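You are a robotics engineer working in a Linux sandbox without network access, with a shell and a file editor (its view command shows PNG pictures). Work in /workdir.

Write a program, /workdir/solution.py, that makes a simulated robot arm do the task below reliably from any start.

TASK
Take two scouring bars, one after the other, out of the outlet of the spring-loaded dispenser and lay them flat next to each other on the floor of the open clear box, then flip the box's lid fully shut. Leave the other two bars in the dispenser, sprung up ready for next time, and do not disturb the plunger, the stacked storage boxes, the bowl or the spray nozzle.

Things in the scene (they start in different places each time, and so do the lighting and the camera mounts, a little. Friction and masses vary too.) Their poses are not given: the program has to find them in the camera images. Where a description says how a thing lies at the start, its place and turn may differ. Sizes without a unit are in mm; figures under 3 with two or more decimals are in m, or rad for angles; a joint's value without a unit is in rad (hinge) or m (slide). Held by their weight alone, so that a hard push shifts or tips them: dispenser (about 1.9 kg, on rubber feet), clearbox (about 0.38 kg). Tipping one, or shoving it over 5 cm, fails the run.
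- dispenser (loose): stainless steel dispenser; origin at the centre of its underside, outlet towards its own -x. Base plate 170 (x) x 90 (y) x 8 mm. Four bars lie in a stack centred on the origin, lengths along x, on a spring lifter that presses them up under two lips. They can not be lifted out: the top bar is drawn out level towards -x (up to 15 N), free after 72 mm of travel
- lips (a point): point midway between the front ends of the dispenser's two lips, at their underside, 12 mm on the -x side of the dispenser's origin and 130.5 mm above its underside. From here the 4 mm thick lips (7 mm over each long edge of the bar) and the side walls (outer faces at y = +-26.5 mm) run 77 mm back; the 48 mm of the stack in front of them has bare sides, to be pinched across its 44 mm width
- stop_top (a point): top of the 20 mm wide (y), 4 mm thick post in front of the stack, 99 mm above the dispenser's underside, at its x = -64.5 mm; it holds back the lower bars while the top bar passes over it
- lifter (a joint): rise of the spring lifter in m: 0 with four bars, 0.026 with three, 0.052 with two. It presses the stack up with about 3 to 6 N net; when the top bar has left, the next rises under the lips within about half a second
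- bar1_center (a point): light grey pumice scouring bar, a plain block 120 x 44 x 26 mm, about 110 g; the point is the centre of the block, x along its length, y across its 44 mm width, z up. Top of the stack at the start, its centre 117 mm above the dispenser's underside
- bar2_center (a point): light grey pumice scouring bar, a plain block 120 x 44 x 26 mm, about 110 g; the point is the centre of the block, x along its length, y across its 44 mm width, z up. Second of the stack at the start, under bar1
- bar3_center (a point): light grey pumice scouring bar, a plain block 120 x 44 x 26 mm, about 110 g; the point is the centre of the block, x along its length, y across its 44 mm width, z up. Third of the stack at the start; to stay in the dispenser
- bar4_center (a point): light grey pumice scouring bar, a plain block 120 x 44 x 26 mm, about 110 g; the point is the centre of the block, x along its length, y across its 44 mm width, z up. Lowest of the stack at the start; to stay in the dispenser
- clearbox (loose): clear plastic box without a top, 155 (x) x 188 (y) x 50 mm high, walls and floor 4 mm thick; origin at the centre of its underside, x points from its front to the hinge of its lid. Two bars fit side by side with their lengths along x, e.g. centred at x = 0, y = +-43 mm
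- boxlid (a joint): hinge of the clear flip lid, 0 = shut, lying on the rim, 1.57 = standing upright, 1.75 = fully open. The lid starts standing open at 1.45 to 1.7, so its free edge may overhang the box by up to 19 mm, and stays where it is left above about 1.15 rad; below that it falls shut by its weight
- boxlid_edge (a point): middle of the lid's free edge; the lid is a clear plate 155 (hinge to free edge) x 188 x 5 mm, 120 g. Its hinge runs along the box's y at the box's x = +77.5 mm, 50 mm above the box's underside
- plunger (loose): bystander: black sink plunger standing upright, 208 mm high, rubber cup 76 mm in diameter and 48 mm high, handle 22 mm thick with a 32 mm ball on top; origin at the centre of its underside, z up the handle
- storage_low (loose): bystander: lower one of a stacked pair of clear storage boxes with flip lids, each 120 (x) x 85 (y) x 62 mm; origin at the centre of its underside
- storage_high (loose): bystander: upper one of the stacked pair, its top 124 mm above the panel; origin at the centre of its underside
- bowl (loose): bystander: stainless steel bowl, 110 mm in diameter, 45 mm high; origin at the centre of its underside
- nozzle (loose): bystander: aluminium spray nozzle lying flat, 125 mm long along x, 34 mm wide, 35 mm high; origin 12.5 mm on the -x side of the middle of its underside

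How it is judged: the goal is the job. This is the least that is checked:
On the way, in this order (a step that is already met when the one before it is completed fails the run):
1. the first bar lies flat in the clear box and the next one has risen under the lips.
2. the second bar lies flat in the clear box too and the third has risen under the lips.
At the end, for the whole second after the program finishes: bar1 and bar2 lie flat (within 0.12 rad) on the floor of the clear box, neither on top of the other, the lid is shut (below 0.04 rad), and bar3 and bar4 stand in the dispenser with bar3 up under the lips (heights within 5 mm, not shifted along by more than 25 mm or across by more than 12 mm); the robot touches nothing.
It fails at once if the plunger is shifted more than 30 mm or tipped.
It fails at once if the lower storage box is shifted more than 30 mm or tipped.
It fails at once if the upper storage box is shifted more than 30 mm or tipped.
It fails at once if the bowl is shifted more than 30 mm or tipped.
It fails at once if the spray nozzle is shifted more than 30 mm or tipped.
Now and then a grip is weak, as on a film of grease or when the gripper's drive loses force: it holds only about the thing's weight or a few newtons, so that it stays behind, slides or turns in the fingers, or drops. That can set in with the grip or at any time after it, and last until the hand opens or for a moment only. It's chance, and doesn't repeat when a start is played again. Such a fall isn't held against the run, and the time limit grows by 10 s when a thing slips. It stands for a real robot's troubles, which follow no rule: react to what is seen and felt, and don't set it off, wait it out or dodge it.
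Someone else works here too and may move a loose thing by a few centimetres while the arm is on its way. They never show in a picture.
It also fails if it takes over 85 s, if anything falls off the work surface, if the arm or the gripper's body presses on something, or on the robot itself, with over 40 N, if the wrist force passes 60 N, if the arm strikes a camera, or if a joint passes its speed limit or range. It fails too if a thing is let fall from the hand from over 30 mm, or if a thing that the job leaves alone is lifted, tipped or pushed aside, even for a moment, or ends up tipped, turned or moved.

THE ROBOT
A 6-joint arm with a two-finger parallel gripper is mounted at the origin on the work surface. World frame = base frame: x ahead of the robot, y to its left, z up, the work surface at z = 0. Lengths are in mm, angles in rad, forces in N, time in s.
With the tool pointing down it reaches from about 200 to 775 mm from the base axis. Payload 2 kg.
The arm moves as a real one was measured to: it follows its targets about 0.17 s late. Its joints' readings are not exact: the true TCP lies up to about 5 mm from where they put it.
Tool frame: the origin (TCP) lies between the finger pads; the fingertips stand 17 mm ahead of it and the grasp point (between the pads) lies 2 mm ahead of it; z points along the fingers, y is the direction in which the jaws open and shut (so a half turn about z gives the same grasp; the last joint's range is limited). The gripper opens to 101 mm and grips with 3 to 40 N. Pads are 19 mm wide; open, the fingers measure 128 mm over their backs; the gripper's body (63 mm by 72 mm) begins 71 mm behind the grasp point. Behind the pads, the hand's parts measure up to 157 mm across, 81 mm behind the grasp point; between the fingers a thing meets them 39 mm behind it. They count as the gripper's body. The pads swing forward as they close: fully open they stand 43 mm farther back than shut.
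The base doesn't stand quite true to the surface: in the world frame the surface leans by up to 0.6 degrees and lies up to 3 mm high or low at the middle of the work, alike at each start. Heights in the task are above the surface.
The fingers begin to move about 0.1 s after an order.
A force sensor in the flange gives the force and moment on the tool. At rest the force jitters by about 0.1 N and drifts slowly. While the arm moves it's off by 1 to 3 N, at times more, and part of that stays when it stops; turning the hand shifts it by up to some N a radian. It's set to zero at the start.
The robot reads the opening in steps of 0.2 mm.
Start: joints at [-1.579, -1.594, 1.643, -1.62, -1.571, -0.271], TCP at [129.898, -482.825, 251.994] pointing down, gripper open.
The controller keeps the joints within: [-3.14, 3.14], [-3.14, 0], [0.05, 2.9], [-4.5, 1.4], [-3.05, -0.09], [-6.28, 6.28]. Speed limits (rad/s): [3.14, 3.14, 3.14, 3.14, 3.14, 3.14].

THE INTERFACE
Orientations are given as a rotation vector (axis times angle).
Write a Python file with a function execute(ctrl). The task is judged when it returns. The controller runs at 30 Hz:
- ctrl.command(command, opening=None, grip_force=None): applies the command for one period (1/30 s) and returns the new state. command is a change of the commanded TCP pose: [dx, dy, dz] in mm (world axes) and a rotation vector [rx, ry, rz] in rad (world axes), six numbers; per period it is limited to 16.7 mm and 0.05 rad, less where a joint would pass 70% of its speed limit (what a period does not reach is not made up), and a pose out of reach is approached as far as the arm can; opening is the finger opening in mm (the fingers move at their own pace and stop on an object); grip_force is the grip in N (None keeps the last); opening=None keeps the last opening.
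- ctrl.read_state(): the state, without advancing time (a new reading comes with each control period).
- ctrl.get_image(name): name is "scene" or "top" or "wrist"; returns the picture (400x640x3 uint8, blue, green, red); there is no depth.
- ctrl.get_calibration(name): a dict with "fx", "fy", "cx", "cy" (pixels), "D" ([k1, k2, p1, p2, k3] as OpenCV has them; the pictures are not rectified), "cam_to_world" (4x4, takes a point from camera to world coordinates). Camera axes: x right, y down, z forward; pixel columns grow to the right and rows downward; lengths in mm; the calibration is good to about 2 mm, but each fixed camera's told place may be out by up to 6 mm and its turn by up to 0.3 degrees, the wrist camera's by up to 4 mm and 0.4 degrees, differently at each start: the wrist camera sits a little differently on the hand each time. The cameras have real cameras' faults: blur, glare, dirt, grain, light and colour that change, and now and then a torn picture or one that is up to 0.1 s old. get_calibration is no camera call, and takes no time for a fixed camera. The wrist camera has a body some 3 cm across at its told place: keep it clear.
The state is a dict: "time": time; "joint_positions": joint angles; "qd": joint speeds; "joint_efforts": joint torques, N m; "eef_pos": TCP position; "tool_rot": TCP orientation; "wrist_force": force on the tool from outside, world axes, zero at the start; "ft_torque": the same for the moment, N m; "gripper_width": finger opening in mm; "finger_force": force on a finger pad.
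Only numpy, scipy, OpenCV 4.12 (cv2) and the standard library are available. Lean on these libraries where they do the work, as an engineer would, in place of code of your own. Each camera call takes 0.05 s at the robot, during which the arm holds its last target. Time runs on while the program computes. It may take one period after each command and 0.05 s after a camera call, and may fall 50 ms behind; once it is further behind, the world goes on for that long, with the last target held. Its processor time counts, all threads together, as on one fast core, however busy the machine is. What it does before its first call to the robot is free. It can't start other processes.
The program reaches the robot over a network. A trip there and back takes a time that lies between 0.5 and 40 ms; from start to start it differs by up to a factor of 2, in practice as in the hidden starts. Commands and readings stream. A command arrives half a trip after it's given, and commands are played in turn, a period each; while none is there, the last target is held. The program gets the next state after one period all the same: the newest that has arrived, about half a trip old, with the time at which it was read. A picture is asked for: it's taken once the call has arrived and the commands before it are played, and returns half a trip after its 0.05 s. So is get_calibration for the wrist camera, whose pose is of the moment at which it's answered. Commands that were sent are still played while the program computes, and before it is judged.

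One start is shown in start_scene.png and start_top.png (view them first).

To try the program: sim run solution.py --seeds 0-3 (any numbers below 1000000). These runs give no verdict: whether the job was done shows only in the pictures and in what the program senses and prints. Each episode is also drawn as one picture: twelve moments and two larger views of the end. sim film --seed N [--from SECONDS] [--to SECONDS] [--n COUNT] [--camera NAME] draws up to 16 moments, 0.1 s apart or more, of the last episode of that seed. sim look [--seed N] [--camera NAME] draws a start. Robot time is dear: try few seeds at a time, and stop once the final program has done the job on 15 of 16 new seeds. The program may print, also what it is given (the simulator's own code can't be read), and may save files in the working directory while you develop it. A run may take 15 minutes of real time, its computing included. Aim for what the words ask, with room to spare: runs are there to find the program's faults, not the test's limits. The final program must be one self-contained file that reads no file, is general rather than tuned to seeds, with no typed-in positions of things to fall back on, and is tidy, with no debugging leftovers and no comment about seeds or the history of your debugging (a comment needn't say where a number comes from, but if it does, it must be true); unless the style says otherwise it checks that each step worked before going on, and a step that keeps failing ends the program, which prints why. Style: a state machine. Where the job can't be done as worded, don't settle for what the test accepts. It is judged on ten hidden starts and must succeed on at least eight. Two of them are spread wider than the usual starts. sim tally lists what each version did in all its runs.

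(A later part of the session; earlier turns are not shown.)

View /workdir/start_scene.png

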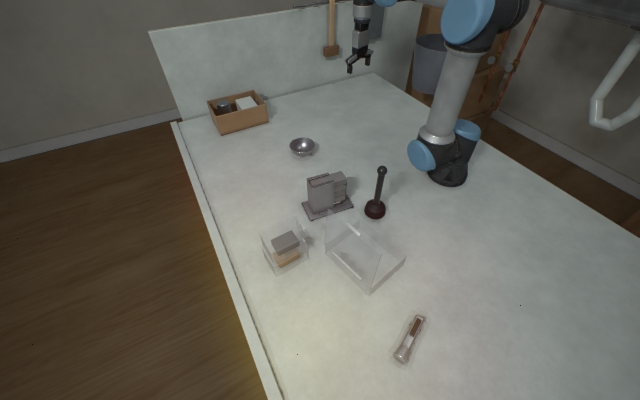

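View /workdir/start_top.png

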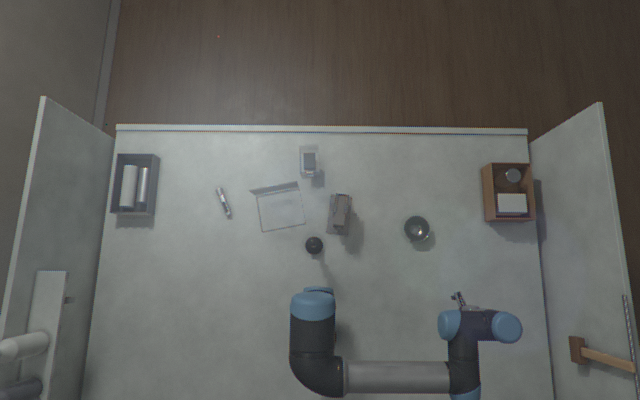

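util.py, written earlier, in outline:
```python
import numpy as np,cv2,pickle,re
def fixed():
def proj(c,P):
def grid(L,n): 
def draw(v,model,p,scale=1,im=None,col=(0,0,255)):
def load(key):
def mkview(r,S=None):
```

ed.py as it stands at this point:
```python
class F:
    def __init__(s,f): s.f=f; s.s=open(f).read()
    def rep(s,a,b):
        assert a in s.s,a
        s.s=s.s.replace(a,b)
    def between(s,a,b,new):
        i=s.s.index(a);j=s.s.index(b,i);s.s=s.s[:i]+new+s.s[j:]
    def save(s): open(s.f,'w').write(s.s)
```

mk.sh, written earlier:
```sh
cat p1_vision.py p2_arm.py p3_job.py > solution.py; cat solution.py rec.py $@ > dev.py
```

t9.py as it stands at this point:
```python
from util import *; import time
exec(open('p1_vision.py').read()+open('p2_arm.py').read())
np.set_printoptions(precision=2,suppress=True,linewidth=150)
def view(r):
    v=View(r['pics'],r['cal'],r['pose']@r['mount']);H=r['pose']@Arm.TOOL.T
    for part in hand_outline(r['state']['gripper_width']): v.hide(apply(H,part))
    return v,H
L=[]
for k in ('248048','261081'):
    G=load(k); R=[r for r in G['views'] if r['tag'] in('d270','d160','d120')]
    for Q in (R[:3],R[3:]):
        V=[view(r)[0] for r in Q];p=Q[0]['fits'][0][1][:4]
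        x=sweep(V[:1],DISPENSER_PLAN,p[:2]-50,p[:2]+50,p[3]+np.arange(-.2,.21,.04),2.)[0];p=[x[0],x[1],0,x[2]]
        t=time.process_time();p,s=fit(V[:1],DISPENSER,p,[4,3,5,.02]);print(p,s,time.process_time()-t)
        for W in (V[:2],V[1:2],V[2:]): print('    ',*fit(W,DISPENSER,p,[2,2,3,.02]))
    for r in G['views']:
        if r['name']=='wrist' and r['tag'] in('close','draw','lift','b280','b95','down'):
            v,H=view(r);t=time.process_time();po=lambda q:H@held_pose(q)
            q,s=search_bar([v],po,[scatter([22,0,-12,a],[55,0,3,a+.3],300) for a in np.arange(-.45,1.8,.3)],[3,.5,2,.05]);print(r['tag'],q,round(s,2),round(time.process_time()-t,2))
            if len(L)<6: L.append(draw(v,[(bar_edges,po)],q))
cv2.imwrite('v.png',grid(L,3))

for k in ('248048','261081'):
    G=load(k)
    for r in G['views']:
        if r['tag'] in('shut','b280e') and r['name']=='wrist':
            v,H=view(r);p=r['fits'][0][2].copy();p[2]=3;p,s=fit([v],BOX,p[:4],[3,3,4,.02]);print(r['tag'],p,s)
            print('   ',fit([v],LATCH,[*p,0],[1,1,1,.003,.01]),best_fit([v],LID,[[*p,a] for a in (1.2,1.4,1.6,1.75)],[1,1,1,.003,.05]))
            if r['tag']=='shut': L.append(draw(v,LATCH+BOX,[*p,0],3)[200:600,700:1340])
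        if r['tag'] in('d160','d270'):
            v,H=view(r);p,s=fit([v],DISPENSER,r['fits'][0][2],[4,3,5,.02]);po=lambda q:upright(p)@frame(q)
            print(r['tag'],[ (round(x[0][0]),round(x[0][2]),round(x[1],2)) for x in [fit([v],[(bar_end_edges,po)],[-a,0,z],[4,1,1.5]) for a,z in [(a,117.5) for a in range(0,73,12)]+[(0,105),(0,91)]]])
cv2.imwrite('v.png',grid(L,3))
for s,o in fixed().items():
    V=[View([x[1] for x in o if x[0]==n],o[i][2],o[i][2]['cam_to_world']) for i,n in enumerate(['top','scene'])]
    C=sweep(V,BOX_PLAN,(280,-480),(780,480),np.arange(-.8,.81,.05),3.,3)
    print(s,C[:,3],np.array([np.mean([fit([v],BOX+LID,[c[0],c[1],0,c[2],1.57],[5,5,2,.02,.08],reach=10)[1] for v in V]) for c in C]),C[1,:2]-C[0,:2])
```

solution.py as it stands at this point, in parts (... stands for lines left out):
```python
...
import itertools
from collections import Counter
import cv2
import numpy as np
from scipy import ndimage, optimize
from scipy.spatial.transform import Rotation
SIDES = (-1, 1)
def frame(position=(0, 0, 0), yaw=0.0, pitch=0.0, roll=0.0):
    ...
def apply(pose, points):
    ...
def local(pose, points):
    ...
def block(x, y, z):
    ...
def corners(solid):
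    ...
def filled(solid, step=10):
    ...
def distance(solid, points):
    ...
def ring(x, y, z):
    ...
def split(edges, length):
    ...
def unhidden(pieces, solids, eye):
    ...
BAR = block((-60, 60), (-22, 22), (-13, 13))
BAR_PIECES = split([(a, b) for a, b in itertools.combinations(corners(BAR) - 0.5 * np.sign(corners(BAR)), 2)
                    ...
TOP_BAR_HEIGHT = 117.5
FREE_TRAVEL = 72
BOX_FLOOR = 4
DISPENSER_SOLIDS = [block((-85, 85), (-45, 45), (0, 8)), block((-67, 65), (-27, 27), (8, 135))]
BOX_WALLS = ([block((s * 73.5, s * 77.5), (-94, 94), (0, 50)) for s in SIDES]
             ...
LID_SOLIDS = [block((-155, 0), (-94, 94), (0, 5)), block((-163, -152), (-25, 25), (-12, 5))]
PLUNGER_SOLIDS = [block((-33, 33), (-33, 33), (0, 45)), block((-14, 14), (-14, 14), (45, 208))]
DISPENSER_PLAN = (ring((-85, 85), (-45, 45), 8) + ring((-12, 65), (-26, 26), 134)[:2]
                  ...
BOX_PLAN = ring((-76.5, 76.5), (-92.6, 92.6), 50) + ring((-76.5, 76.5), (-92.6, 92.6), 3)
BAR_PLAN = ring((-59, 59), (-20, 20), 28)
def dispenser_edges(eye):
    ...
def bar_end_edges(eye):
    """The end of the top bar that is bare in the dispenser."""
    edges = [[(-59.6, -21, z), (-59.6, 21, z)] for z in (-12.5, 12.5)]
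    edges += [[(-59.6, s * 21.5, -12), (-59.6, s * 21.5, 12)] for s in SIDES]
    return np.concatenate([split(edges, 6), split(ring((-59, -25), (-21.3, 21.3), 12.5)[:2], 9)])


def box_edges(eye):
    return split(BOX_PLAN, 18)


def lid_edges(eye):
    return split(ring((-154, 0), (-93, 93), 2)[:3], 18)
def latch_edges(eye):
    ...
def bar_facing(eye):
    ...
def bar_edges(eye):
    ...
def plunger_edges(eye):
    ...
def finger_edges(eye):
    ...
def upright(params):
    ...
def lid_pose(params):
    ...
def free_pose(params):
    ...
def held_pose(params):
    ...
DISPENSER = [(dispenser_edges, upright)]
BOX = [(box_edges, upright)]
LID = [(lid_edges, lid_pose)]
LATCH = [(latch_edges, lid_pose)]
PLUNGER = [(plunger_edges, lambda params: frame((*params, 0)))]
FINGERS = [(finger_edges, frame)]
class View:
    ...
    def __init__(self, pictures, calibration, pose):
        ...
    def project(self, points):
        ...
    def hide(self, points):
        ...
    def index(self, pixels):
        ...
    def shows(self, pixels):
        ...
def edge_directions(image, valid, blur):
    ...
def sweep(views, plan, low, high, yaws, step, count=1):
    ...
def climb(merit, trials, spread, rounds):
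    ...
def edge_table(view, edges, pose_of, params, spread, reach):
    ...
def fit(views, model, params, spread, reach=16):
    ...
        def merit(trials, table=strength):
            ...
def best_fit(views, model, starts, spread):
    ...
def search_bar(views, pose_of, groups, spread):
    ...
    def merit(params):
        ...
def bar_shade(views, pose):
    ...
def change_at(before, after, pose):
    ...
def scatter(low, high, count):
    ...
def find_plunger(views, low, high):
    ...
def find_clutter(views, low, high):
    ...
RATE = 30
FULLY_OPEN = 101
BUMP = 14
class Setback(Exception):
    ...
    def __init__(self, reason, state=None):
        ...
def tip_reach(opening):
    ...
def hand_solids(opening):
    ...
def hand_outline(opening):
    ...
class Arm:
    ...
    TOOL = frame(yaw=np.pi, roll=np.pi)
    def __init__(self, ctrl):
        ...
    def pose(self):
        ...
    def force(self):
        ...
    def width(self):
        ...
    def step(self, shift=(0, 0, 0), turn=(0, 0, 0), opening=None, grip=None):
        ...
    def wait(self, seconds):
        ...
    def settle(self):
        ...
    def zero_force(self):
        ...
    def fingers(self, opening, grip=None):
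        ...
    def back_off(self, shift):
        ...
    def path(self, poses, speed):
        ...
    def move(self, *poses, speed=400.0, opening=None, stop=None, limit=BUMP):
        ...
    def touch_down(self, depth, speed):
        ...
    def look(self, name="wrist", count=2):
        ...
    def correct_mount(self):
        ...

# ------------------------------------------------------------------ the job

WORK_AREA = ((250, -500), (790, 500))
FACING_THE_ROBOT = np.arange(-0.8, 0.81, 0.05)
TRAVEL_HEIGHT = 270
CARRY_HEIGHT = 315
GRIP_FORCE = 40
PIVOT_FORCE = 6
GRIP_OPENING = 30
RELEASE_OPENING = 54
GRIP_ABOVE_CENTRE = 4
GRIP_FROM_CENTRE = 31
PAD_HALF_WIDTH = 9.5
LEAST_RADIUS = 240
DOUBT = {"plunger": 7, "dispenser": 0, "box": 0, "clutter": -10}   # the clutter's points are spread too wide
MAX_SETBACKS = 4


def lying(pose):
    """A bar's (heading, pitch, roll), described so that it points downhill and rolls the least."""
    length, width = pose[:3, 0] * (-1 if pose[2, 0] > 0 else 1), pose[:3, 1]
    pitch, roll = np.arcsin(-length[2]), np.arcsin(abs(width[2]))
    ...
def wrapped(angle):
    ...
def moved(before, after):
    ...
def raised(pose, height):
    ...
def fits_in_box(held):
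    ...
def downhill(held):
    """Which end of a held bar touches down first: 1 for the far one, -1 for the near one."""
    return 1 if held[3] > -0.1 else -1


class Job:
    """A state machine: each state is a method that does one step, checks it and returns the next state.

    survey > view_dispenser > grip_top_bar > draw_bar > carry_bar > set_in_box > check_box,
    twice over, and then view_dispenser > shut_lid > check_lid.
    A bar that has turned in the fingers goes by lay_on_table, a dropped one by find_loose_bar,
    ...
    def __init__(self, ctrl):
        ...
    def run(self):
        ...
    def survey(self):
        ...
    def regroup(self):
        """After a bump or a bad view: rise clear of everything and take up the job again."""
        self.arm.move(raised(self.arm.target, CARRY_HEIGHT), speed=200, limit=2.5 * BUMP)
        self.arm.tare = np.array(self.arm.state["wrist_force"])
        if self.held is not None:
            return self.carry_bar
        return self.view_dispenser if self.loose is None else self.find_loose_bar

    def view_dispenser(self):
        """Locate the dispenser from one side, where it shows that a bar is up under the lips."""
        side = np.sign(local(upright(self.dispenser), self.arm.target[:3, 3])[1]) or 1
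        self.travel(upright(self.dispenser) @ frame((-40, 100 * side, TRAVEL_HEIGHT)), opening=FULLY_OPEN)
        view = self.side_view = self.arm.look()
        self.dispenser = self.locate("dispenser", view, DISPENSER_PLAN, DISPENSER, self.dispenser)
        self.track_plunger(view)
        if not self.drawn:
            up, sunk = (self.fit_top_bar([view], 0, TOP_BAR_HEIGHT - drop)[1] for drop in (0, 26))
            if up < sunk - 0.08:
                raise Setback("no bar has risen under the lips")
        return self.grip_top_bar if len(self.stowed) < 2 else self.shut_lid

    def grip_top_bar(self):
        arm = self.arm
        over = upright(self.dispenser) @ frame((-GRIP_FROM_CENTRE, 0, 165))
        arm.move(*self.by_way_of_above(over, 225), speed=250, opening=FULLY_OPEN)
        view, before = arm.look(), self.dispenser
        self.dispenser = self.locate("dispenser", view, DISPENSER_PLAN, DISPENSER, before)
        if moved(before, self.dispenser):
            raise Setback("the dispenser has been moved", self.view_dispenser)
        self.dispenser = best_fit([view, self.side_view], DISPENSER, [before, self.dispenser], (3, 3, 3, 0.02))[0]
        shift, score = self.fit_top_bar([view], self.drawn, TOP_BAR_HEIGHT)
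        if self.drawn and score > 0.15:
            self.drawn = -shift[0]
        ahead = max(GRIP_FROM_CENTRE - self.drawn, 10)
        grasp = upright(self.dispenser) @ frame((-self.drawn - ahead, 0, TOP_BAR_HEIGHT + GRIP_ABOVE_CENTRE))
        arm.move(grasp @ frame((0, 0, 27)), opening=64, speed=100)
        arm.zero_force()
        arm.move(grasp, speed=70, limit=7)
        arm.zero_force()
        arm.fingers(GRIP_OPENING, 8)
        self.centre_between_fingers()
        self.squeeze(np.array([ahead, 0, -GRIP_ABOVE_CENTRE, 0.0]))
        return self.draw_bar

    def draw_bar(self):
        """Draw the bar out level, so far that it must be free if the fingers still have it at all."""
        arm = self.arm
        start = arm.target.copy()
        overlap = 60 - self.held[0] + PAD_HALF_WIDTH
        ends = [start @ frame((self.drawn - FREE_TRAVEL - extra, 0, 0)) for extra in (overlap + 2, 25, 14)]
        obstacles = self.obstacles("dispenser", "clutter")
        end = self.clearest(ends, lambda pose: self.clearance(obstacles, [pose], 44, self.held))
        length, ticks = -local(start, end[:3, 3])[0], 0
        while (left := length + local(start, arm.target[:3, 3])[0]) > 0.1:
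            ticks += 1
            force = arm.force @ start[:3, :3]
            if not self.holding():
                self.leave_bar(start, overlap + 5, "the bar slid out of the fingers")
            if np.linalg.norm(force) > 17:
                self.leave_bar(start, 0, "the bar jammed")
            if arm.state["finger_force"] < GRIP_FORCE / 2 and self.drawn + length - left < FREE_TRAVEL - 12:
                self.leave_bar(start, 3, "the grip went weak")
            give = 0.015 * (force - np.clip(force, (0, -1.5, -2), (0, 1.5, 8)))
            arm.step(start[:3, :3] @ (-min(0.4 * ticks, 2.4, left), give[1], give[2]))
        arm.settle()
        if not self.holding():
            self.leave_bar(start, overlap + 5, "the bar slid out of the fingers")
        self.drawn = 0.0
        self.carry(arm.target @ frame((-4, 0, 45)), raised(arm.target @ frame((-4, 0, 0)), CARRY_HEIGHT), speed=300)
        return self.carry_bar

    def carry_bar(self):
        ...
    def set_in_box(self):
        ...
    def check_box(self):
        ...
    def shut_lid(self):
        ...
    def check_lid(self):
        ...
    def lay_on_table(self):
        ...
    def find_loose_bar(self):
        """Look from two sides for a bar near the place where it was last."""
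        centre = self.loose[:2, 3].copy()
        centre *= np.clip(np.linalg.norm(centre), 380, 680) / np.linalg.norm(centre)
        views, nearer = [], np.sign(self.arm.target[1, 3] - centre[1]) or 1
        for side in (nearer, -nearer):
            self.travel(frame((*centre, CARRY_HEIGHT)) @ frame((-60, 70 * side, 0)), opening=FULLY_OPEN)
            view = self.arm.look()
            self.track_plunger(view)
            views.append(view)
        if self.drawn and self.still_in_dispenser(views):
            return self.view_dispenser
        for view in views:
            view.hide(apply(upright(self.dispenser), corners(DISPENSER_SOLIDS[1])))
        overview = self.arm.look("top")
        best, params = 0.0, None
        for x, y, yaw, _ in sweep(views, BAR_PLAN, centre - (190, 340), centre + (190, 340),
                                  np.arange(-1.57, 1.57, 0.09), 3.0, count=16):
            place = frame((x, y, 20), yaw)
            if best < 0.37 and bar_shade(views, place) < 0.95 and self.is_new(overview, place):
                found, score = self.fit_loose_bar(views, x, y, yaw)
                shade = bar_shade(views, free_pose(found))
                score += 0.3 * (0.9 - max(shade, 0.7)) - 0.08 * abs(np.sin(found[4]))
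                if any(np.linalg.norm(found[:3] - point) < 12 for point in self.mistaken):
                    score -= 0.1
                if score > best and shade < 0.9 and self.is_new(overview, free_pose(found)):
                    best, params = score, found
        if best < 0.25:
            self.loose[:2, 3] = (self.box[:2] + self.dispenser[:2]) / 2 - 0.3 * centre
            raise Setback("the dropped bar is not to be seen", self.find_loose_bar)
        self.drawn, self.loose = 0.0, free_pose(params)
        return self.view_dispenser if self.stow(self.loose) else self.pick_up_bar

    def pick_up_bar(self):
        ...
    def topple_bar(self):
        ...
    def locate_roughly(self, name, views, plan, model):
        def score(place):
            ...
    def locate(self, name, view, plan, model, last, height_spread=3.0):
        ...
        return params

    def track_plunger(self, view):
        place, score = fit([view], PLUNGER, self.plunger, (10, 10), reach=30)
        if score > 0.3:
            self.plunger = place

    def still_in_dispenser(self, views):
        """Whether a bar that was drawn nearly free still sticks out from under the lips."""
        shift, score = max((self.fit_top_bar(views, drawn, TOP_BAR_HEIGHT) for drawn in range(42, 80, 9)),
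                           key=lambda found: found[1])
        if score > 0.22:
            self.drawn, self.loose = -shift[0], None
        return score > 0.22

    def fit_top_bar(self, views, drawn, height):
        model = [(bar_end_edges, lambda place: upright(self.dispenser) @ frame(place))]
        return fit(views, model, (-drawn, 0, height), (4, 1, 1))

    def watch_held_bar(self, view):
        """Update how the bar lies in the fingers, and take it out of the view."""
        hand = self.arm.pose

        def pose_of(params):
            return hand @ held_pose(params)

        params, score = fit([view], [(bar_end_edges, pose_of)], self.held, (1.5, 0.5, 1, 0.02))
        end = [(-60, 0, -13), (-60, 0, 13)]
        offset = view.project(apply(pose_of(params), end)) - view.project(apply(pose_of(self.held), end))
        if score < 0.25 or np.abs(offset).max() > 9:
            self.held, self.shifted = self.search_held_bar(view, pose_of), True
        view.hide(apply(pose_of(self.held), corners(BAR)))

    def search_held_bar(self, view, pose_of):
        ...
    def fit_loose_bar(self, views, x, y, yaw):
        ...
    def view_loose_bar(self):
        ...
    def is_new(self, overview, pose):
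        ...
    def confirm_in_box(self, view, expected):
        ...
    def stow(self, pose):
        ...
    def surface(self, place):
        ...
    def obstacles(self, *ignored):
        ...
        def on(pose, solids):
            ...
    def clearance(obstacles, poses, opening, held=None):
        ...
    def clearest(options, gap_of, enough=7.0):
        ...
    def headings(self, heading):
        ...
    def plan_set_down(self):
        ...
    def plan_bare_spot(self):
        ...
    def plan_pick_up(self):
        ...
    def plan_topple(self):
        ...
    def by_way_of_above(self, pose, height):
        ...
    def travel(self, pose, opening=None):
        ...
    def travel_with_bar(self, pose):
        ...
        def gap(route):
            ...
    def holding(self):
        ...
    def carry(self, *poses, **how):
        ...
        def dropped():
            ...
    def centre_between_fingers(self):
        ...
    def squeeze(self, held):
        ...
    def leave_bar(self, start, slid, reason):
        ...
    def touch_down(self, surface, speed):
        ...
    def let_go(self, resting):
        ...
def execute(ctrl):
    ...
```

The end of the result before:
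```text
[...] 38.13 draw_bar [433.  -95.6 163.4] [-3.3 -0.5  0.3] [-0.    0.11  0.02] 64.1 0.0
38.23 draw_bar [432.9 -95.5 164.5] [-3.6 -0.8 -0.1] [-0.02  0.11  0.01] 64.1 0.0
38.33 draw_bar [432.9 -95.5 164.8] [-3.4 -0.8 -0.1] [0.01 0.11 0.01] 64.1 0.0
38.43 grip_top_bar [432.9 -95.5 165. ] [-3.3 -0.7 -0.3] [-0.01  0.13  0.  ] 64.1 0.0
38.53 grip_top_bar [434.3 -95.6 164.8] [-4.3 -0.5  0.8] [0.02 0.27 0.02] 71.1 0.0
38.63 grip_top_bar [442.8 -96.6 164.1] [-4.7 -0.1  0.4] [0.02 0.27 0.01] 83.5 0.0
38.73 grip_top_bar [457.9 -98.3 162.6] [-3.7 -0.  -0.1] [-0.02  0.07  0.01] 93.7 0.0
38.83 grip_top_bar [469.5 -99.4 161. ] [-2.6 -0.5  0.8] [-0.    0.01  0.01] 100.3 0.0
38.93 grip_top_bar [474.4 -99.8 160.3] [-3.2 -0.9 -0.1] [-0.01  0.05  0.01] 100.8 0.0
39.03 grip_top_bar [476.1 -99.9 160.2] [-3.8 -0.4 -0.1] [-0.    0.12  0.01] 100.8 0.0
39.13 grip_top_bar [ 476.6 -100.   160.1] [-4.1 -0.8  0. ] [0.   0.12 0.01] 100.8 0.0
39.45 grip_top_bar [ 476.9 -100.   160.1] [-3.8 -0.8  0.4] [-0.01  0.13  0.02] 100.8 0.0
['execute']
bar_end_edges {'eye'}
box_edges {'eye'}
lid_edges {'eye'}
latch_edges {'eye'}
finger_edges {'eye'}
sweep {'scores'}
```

```bash
cd /workdir; python3 - <<'E'
from util import *; import glob,os,itertools, p1_vision as S
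np.set_printoptions(precision=2,suppress=True,linewidth=200)
for f in sorted(glob.glob('d/run/*.pkl'),key=os.path.getmtime):
    G=load(f); out=[]
    for tag,g in itertools.groupby(G['states'],key=lambda s:s[4]):
        g=list(g)
        if tag=='draw_bar':
            ff=np.array([s[3]['finger_force'] for s in g if s[3]['gripper_width']<44.5 and s[3]['gripper_width']>41]); 
            out.append(f"{g[0][3]['time']:.0f}s:{np.percentile(ff,[5,50,95]).round()}n{len(ff)}" if len(ff) else '-')
    print(f[6:],*out)
    D=None
    for r in G['views']:
        if r['tag']!='grip_top_bar': continue
        B=[x for x in r['fits'] if x[0][0][0]=='bar_end_edges']
        if B and B[-1][1][0]<-1:
            T=B[-1][0][0][1]@S.frame(-B[-1][2]); v=mkview(r)
            print('    guess',B[-1][1][0].round(), [(round(p[0]),round(s,2)) for p,s in (S.fit([v],[(S.bar_end_edges,lambda q:T@S.frame(q))],(-d,0,117.5),(4,1,1)) for d in range(0,80,8))])
E
```

```text
236600_19068.pkl 7s:[2. 3. 3.]n24 16s:[47. 48. 48.]n102
237668_19323.pkl 8s:[48. 48. 49.]n101 27s:[45. 45. 45.]n100
273697_19331.pkl 8s:[3. 3. 3.]n4 12s:[48. 48. 48.]n101 31s:[47. 48. 48.]n100
233341_19333.pkl 7s:[48. 48. 48.]n102 28s:[48. 48. 48.]n103
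246523_19475.pkl 7s:[12. 14. 14.]n24 13s:[48. 48. 48.]n102 32s:[47. 47. 48.]n102
273442_19846.pkl 8s:[ 5.  5. 48.]n99 29s:[47. 48. 48.]n101
268539_19909.pkl 8s:[47. 47. 48.]n102 45s:[47. 47. 47.]n101
243598_20230.pkl 8s:[48. 48. 48.]n102
246982_20288.pkl 7s:[48. 48. 48.]n101 38s:[48. 48. 48.]n101
243598_20993.pkl 8s:[48. 48. 48.]n101
270910_21022.pkl 8s:[48. 48. 48.]n222
267746_21027.pkl 7s:[6. 6. 6.]n4 11s:[31. 48. 49.]n34
267746_21280.pkl 7s:[31. 48. 49.]n34
243598_21407.pkl 8s:[48. 48. 48.]n100
267746_21723.pkl 7s:[31. 48. 49.]n34 19s:[47. 47. 48.]n84 38s:[48. 48. 48.]n102
    guess -58.0 [(-3, np.float64(0.19)), (-10, np.float64(0.24)), (-17, np.float64(0.24)), (-27, np.float64(0.23)), (-35, np.float64(0.25)), (-46, np.float64(0.19)), (-50, np.float64(0.22)), (-61, np.float64(0.27)), (-62, np.float64(0.24)), (-68, np.float64(0.19))]
244037_21770.pkl 8s:[48. 48. 49.]n102 47s:[48. 48. 49.]n100
243598_21786.pkl 8s:[48. 48. 48.]n101 49s:[48. 48. 48.]n100
258591_22010.pkl 7s:[48. 48. 49.]n102 27s:[48. 48. 48.]n101
247559_22010.pkl 8s:[48. 48. 48.]n91 26s:[48. 48. 48.]n92
273161_22013.pkl 8s:[48. 48. 49.]n101 26s:[48. 48. 48.]n102
244181_22020.pkl 8s:[48. 48. 48.]n101 28s:[48. 48. 48.]n101
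248362_22104.pkl 8s:[48. 48. 48.]n102
250072_22212.pkl 8s:[48. 48. 49.]n101 26s:[48. 48. 48.]n102
268338_22225.pkl 8s:[48. 48. 49.]n102 28s:[48. 48. 48.]n103
272490_22229.pkl 8s:[48. 48. 49.]n100 28s:[36. 37. 39.]n101
258591_22627.pkl 7s:[48. 48. 49.]n103 32s:[48. 48. 48.]n103
248362_22648.pkl 8s:[48. 48. 48.]n101 32s:[48. 48. 49.]n102
247559_22880.pkl 7s:[48. 48. 48.]n91 31s:[21. 23. 23.]n24 36s:[19. 22. 23.]n22 42s:[48. 48. 49.]n92
    guess -27.0 [(1, np.float64(0.31)), (0, np.float64(0.13)), (-9, np.float64(0.19)), (-26, np.float64(0.08)), (-38, np.float64(0.15)), (-42, np.float64(0.2)), (-42, np.float64(0.19)), (-50, np.float64(0.12)), (-58, np.float64(0.07)), (-69, np.float64(0.09))]
```

```bash
cd /workdir; cat > tend.py <<'E'
from util import *; import glob,os,itertools, p1_vision as S
np.set_printoptions(precision=2,suppress=True,linewidth=200)
def end(eye):
    edges = [[(-59.6, -21, z), (-59.6, 21, z)] for z in (-12.5, 12.5)]
    edges += [[(-59.6, s * 21.5, -12), (-59.6, s * 21.5, 12)] for s in S.SIDES]
    return S.split(edges,6)
L=[]
for f in ['267746_21723','247559_22880','273697_19331','246523_19475','236600_19068']:
    G=load(f)
    for r in G['views']:
        if r['tag']!='grip_top_bar': continue
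        D=[x for x in r['fits'] if x[0][0][0]=='dispenser_edges']
        T=S.upright(D[-1][2]); v=mkview(r)
        R=[S.fit([v],[(S.bar_end_edges,lambda q:T@S.frame(q))],(-d,0,117.5),(4,1,1)) for d in range(0,80,8)]
        print(f,round(r['state']['time']),' '.join(f'{p[0]:.0f}:{s:.2f}' for p,s in R))
        if f in('267746_21723','247559_22880') and 12<r['state']['time']<35: L.append(draw(v,[(S.bar_end_edges,lambda q:T@S.frame(q))],max(R,key=lambda x:x[1])[0],1.4))
cv2.imwrite('v.png',grid(L,2))
E
python3 tend.py
```

View /workdir/v.png

```text
267746_21723 5 -0:0.33 -0:0.31 -10:0.18 -30:0.09 -30:0.11 -43:0.20 -43:0.19 -51:0.08 -63:0.07 -71:0.08
267746_21723 16 -3:0.19 -10:0.24 -17:0.24 -27:0.22 -34:0.25 -46:0.19 -50:0.21 -61:0.27 -62:0.24 -68:0.19
267746_21723 35 0:0.29 0:0.27 -10:0.16 -20:0.09 -39:0.14 -43:0.26 -42:0.25 -51:0.09 -69:0.04 -73:0.06
247559_22880 5 1:0.39 1:0.36 -10:0.19 -29:0.09 -38:0.14 -42:0.19 -42:0.18 -50:0.07 -66:0.01 -66:-0.00
247559_22880 29 0:0.34 0:0.31 -10:0.15 -27:0.09 -39:0.14 -43:0.18 -43:0.17 -51:0.11 -58:0.06 -70:0.11
247559_22880 34 1:0.29 -0:0.13 -9:0.18 -26:0.08 -38:0.14 -42:0.20 -42:0.19 -50:0.12 -62:0.12 -69:0.09
247559_22880 39 1:0.32 -0:0.11 -9:0.17 -26:0.08 -38:0.15 -42:0.20 -42:0.15 -50:0.12 -62:0.12 -71:0.06
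273697_19331 5 2:0.13 -12:0.27 -12:0.27 -20:0.19 -35:0.11 -35:0.10 -48:0.06 -56:0.00 -64:0.00 -72:0.00
273697_19331 10 -7:0.16 -7:0.23 -10:0.11 -28:0.07 -31:0.12 -40:0.04 -48:0.00 -56:0.00 -64:0.00 -72:0.00
273697_19331 28 5:0.09 -16:0.08 -21:0.20 -21:0.26 -27:0.16 -34:0.08 -50:0.11 -56:0.07 -64:0.00 -72:0.00
246523_19475 5 4:0.15 -15:0.19 -15:0.21 -17:0.11 -27:0.09 -38:0.12 -48:0.04 -56:0.00 -64:0.00 -72:0.00
246523_19475 11 -4:0.08 -13:0.17 -13:0.18 -19:0.07 -32:0.05 -40:0.09 -48:0.07 -56:0.00 -64:0.00 -72:0.00
246523_19475 30 1:0.05 -11:0.13 -11:0.13 -18:0.04 -37:0.08 -37:0.08 -48:0.03 -56:0.00 -64:0.00 -72:0.00
236600_19068 5 -8:0.09 -12:0.10 -12:0.13 -20:0.10 -37:0.07 -45:0.05 -48:0.05 -56:0.00 -64:0.00 -72:0.00
236600_19068 13 -8:0.07 -12:0.12 -12:0.14 -20:0.12 -38:0.10 -41:0.17 -48:0.11 -56:0.00 -64:0.00 -72:0.00
```

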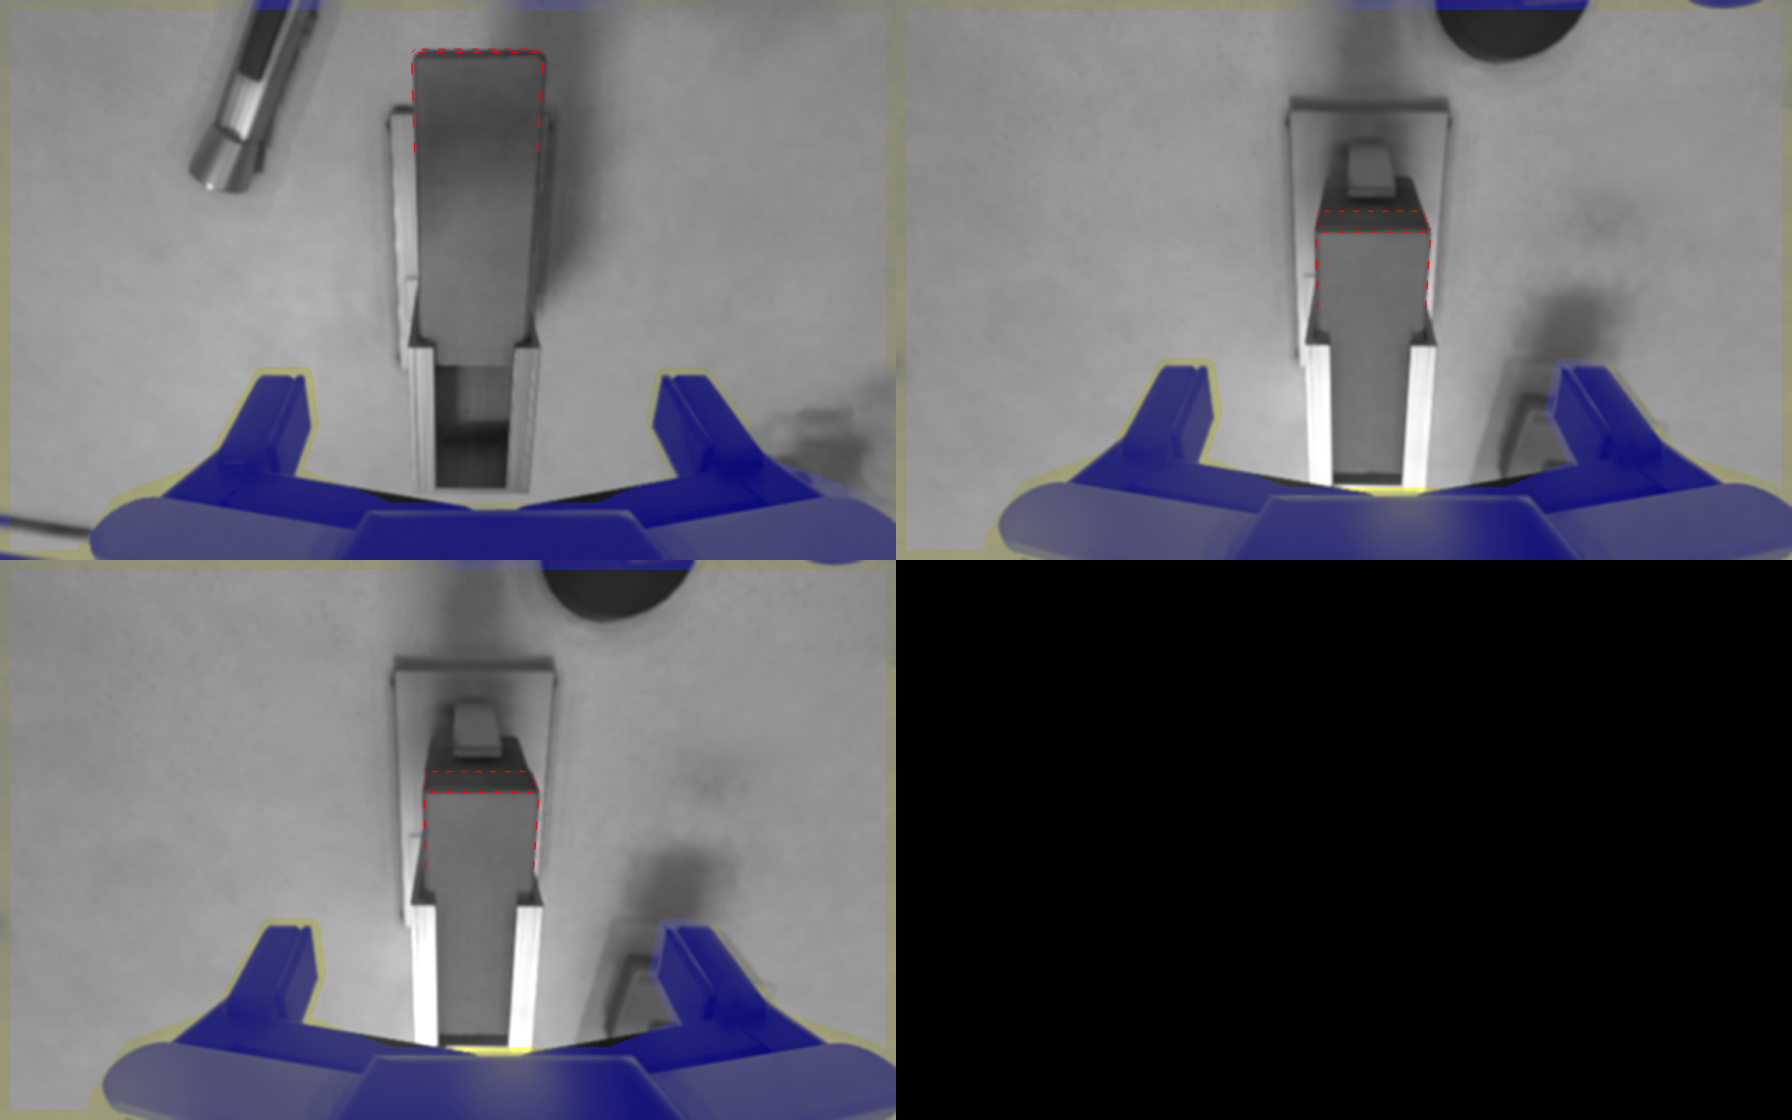

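```bash
cd /workdir; cat > tend.py <<'E'
from util import *; import glob,os,itertools, p1_vision as S
def end(eye):
    return S.split([[(-59.6, -21, 12.5), (-59.6, 21, 12.5)],[(-59.6, -21, -12.5), (-59.6, 21, -12.5)],[(59.5,-14,12.5),(59.5,14,12.5)]],4)
def both(eye):
    return np.concatenate([S.bar_end_edges(eye),S.split([[(59.5,-14,12.5),(59.5,14,12.5)]],3)])
for f in sorted(glob.glob('d/run/*.pkl'),key=os.path.getmtime)[-14:]:
    G=load(f)
    for r in G['views']:
        if r['tag']!='grip_top_bar': continue
        D=[x for x in r['fits'] if x[0][0][0]=='dispenser_edges']
        T=S.upright(D[-1][2]); v=mkview(r); o=[]
        for m in (S.bar_end_edges,end,both):
            R=sorted([S.fit([v],[(m,lambda q:T@S.frame(q))],(-d,0,117.5),(4,1,1)) for d in range(0,72,8)],key=lambda x:-x[1])
            b=R[0]; n=[x for x in R if abs(x[0][0]-b[0][0])>7][0]
            o.append(f'{b[0][0]:4.0f}:{b[1]:.2f} {n[0][0]:4.0f}:{n[1]:.2f}')
        print(f[6:12],f"{r['state']['time']:3.0f}",' | '.join(o))
E
python3 tend.py
```

```text
267746   5   -0:0.33  -43:0.20 |    0:0.30  -43:0.30 |    0:0.40  -43:0.20
267746  16  -61:0.27  -34:0.25 |  -62:0.36    5:0.17 |  -62:0.35  -19:0.29
267746  35    0:0.29  -43:0.26 |  -42:0.35    0:0.25 |    0:0.38  -42:0.25
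244037   6   -0:0.27  -42:0.22 |  -42:0.33    0:0.24 |    0:0.34  -42:0.21
244037  45   -0:0.30  -42:0.19 |  -42:0.35    0:0.27 |    0:0.36  -43:0.19
243598   6  -43:0.22   -0:0.19 |   -1:0.33  -43:0.29 |   -1:0.28  -43:0.20
243598  46   -1:0.21  -43:0.21 |   -1:0.40  -43:0.24 |   -1:0.29  -43:0.18
258591   5   -2:0.28  -40:0.20 |   -2:0.31  -40:0.28 |   -2:0.30  -40:0.20
258591  24    1:0.27  -40:0.17 |   -1:0.30  -40:0.29 |    1:0.34  -12:0.16
247559   5    0:0.40  -42:0.20 |  -42:0.33    1:0.31 |    1:0.38  -10:0.20
247559  23    0:0.34  -43:0.18 |    1:0.33  -43:0.30 |    1:0.40  -43:0.17
273161   5    0:0.37  -44:0.21 |    1:0.31  -44:0.31 |    1:0.39  -44:0.19
273161  24   -2:0.32  -44:0.20 |   -3:0.36  -44:0.30 |   -3:0.36  -44:0.18
244181   6    2:0.33  -43:0.19 |    2:0.31  -43:0.30 |    2:0.39  -43:0.18
244181  25    1:0.32  -43:0.19 |  -43:0.34    1:0.28 |    1:0.39  -43:0.20
248362   5    0:0.25  -41:0.20 |   -2:0.28  -41:0.25 |   -2:0.30  -41:0.18
250072   5    1:0.25  -42:0.20 |  -42:0.30   -1:0.26 |    1:0.30  -42:0.21
250072  24    1:0.24  -43:0.23 |   -1:0.30  -43:0.27 |   -0:0.31  -43:0.20
268338   6    2:0.32   -9:0.18 |  -42:0.24    6:0.20 |    6:0.30   -1:0.16
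268338  25    2:0.33  -42:0.13 |  -42:0.22   -1:0.18 |   -1:0.26  -42:0.12
272490   6    2:0.27  -42:0.25 |  -42:0.29   -1:0.27 |    3:0.33  -42:0.21
272490  25    2:0.26  -42:0.25 |  -42:0.34   -1:0.26 |    2:0.31  -42:0.23
258591   5   -2:0.27  -40:0.21 |   -2:0.30  -40:0.29 |    0:0.30  -40:0.21
258591  29    1:0.27  -41:0.19 |  -41:0.31   -2:0.29 |    1:0.35  -41:0.18
248362   5    0:0.26  -41:0.20 |   -2:0.27  -41:0.26 |   -2:0.28  -41:0.18
248362  30   -2:0.27  -42:0.23 |  -42:0.30    2:0.25 |    2:0.32  -42:0.20
247559   5    1:0.39  -42:0.19 |  -42:0.30    1:0.30 |    1:0.37  -10:0.20
247559  29    0:0.34  -43:0.18 |    1:0.33  -43:0.29 |    0:0.40  -43:0.17
247559  34    1:0.29  -42:0.20 |  -42:0.30    1:0.29 |    1:0.37  -42:0.17
247559  39    1:0.32  -42:0.20 |    2:0.33  -42:0.30 |    1:0.39  -42:0.17
```

```bash
cd /workdir; python3 - <<'E'
from ed import F
f=F('p1_vision.py')
f.rep('''def box_edges(eye):''','''def top_bar_edges(eye):
    """The top bar's bare end, and its rear edge between the lips."""
    return np.concatenate([bar_end_edges(eye), split([[(59.5, -14, 12.5), (59.5, 14, 12.5)]], 3)])


def box_edges(eye):''')
f.save()
f=F('p3_job.py')
f.rep('MAX_SETBACKS = 4','MAX_SETBACKS = 5')
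f.rep('GRIP_FORCE = 40\n','GRIP_FORCE = 40\nWEAK_GRIP = 30\n')
f.rep('< GRIP_FORCE / 2 and','< WEAK_GRIP and')
f.rep('''        shift, score = self.fit_top_bar([view], self.drawn, TOP_BAR_HEIGHT)
        if self.drawn and score > 0.15:
            self.drawn = -shift[0]
''','''        if self.drawn:
            self.drawn = self.measure_drawn([view])
''')
f.rep('''        if not self.drawn:
            up, sunk = (self.fit_top_bar([view], 0, TOP_BAR_HEIGHT - drop)[1] for drop in (0, 26))
            if up < sunk - 0.08:
                raise Setback("no bar has risen under the lips")
''','''        if not self.drawn and not self.bar_is_up(view):
            raise Setback("no bar has risen under the lips")
''')
f.between('    def still_in_dispenser','    def watch_held_bar','''    def in_dispenser(self, place):
        return upright(self.dispenser) @ frame(place)

    def bar_is_up(self, view):
        """Whether the stack's end shows under the lips rather than a bar's height lower."""
        up, sunk = (fit([view], [(bar_end_edges, self.in_dispenser)], (0, 0, TOP_BAR_HEIGHT - drop), (4, 1, 1))[1]
                    for drop in (0, 26))
        return up > sunk - 0.08

    def measure_drawn(self, views):
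        """How far the top bar sticks out. In doubt it is taken not to, which only makes the draw longer."""
        starts = [(-drawn, 0, TOP_BAR_HEIGHT) for drawn in range(0, FREE_TRAVEL + 1, 8)]
        place, score = best_fit(views, [(top_bar_edges, self.in_dispenser)], starts, (4, 1, 1))
        return max(-place[0], 0.0) if score > 0.2 else 0.0

''')
f.rep('''        if self.drawn and self.still_in_dispenser(views):
            return self.view_dispenser
''','''        if self.drawn and (drawn := self.measure_drawn(views)) > FREE_TRAVEL / 2:
            self.drawn, self.loose = drawn, None
            return self.view_dispenser
''')
f.rep('self.travel(upright(self.dispenser) @ frame((-40, 100 * side, TRAVEL_HEIGHT))','self.travel(self.in_dispenser((-40, 100 * side, TRAVEL_HEIGHT))')
f.rep('upright(self.dispenser) @ frame((-GRIP_FROM_CENTRE, 0, 165))','self.in_dispenser((-GRIP_FROM_CENTRE, 0, 165))')
f.rep('upright(self.dispenser) @ frame((-self.drawn - ahead','self.in_dispenser((-self.drawn - ahead')
f.save()
E
sh mk.sh; sed -n '/def in_dispenser/,/def search_held_bar/p' solution.py; cat > tend.py <<'E'
from util import *; import glob,os,itertools, solution as S, time
for f in sorted(glob.glob('d/run/*.pkl'),key=os.path.getmtime)[5:]:
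    G=load(f); V=[]
    for r in G['views']:
        D=[x for x in r['fits'] if x[0][0][0]=='dispenser_edges']
        if D and r['name']=='wrist': d=D[-1][2]
        if r['tag']=='find_loose_bar' and r['name']=='wrist':
            V.append(mkview(r,S))
            if len(V)==2:
                t=time.process_time(); p,s=S.best_fit(V,[(S.top_bar_edges,lambda q:S.upright(d)@S.frame(q))],[(-x,0,117.5) for x in range(0,73,8)],(4,1,1)); V=[]
                print(f[6:],round(r['state']['time']),p.round(),round(s,2),round(time.process_time()-t,2))
E
python3 tend.py
```

```text
    def in_dispenser(self, place):
        return upright(self.dispenser) @ frame(place)

    def bar_is_up(self, view):
        """Whether the stack's end shows under the lips rather than a bar's height lower."""
        up, sunk = (fit([view], [(bar_end_edges, self.in_dispenser)], (0, 0, TOP_BAR_HEIGHT - drop), (4, 1, 1))[1]
                    for drop in (0, 26))
        return up > sunk - 0.08

    def measure_drawn(self, views):
        """How far the top bar sticks out. In doubt it is taken not to, which only makes the draw longer."""
        starts = [(-drawn, 0, TOP_BAR_HEIGHT) for drawn in range(0, FREE_TRAVEL + 1, 8)]
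        place, score = best_fit(views, [(top_bar_edges, self.in_dispenser)], starts, (4, 1, 1))
        return max(-place[0], 0.0) if score > 0.2 else 0.0

    def watch_held_bar(self, view):
        """Update how the bar lies in the fingers, and take it out of the view."""
        hand = self.arm.pose

        def pose_of(params):
            return hand @ held_pose(params)

        params, score = fit([view], [(bar_end_edges, pose_of)], self.held, (1.5, 0.5, 1, 0.02))
        end = [(-60, 0, -13), (-60, 0, 13)]
        offset = view.project(apply(pose_of(params), end)) - view.project(apply(pose_of(self.held), end))
        if score < 0.25 or np.abs(offset).max() > 9:
            self.held, self.shifted = self.search_held_bar(view, pose_of), True
        view.hide(apply(pose_of(self.held), corners(BAR)))

    def search_held_bar(self, view, pose_of):
243598_20230.pkl 16 [  1.   2. 115.] 0.25 0.38
243598_20230.pkl 25 [  1.  -1. 116.] 0.12 0.39
243598_20230.pkl 34 [  9.   1. 117.] 0.12 0.39
246982_20288.pkl 15 [ -0.   1. 117.] 0.13 0.3
243598_20993.pkl 16 [  0.   1. 116.] 0.21 0.35
270910_21022.pkl 21 [  2.  -1. 117.] 0.29 0.31
267746_21027.pkl 17 [-58.  -1. 115.] 0.48 0.41
267746_21027.pkl 22 [-61.   1. 117.] 0.46 0.4
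267746_21280.pkl 13 [-59.  -1. 116.] 0.31 0.25
267746_21280.pkl 17 [-59.  -1. 116.] 0.37 0.28
267746_21280.pkl 22 [  0.   0. 118.] 0.0 0.03
267746_21280.pkl 26 [-59.  -1. 116.] 0.37 0.28
267746_21280.pkl 31 [-59.  -1. 116.] 0.4 0.27
267746_21280.pkl 35 [  0.   0. 118.] 0.0 0.04
267746_21280.pkl 40 [  0.   0. 118.] 0.0 0.04
243598_21407.pkl 15 [-38.  -1. 117.] 0.12 0.28
243598_21407.pkl 24 [-65.   1. 118.] 0.0 0.16
243598_21407.pkl 33 [-69.  -1. 117.] 0.07 0.16
243598_21407.pkl 42 [-41.   0. 118.] 0.06 0.19
243598_21407.pkl 51 [-58.   1. 118.] 0.08 0.19
243598_21407.pkl 60 [-51.   1. 118.] 0.09 0.26
243598_21407.pkl 69 [-74.  -1. 117.] 0.13 0.22
243598_21407.pkl 79 [-41.   1. 117.] 0.12 0.22
267746_21723.pkl 13 [-58.  -1. 116.] 0.49 0.43
244037_21770.pkl 16 [-72.   0. 118.] 0.04 0.23
243598_21786.pkl 15 [-38.  -1. 117.] 0.1 0.19
243598_21786.pkl 26 [-41.   1. 118.] 0.07 0.12
```

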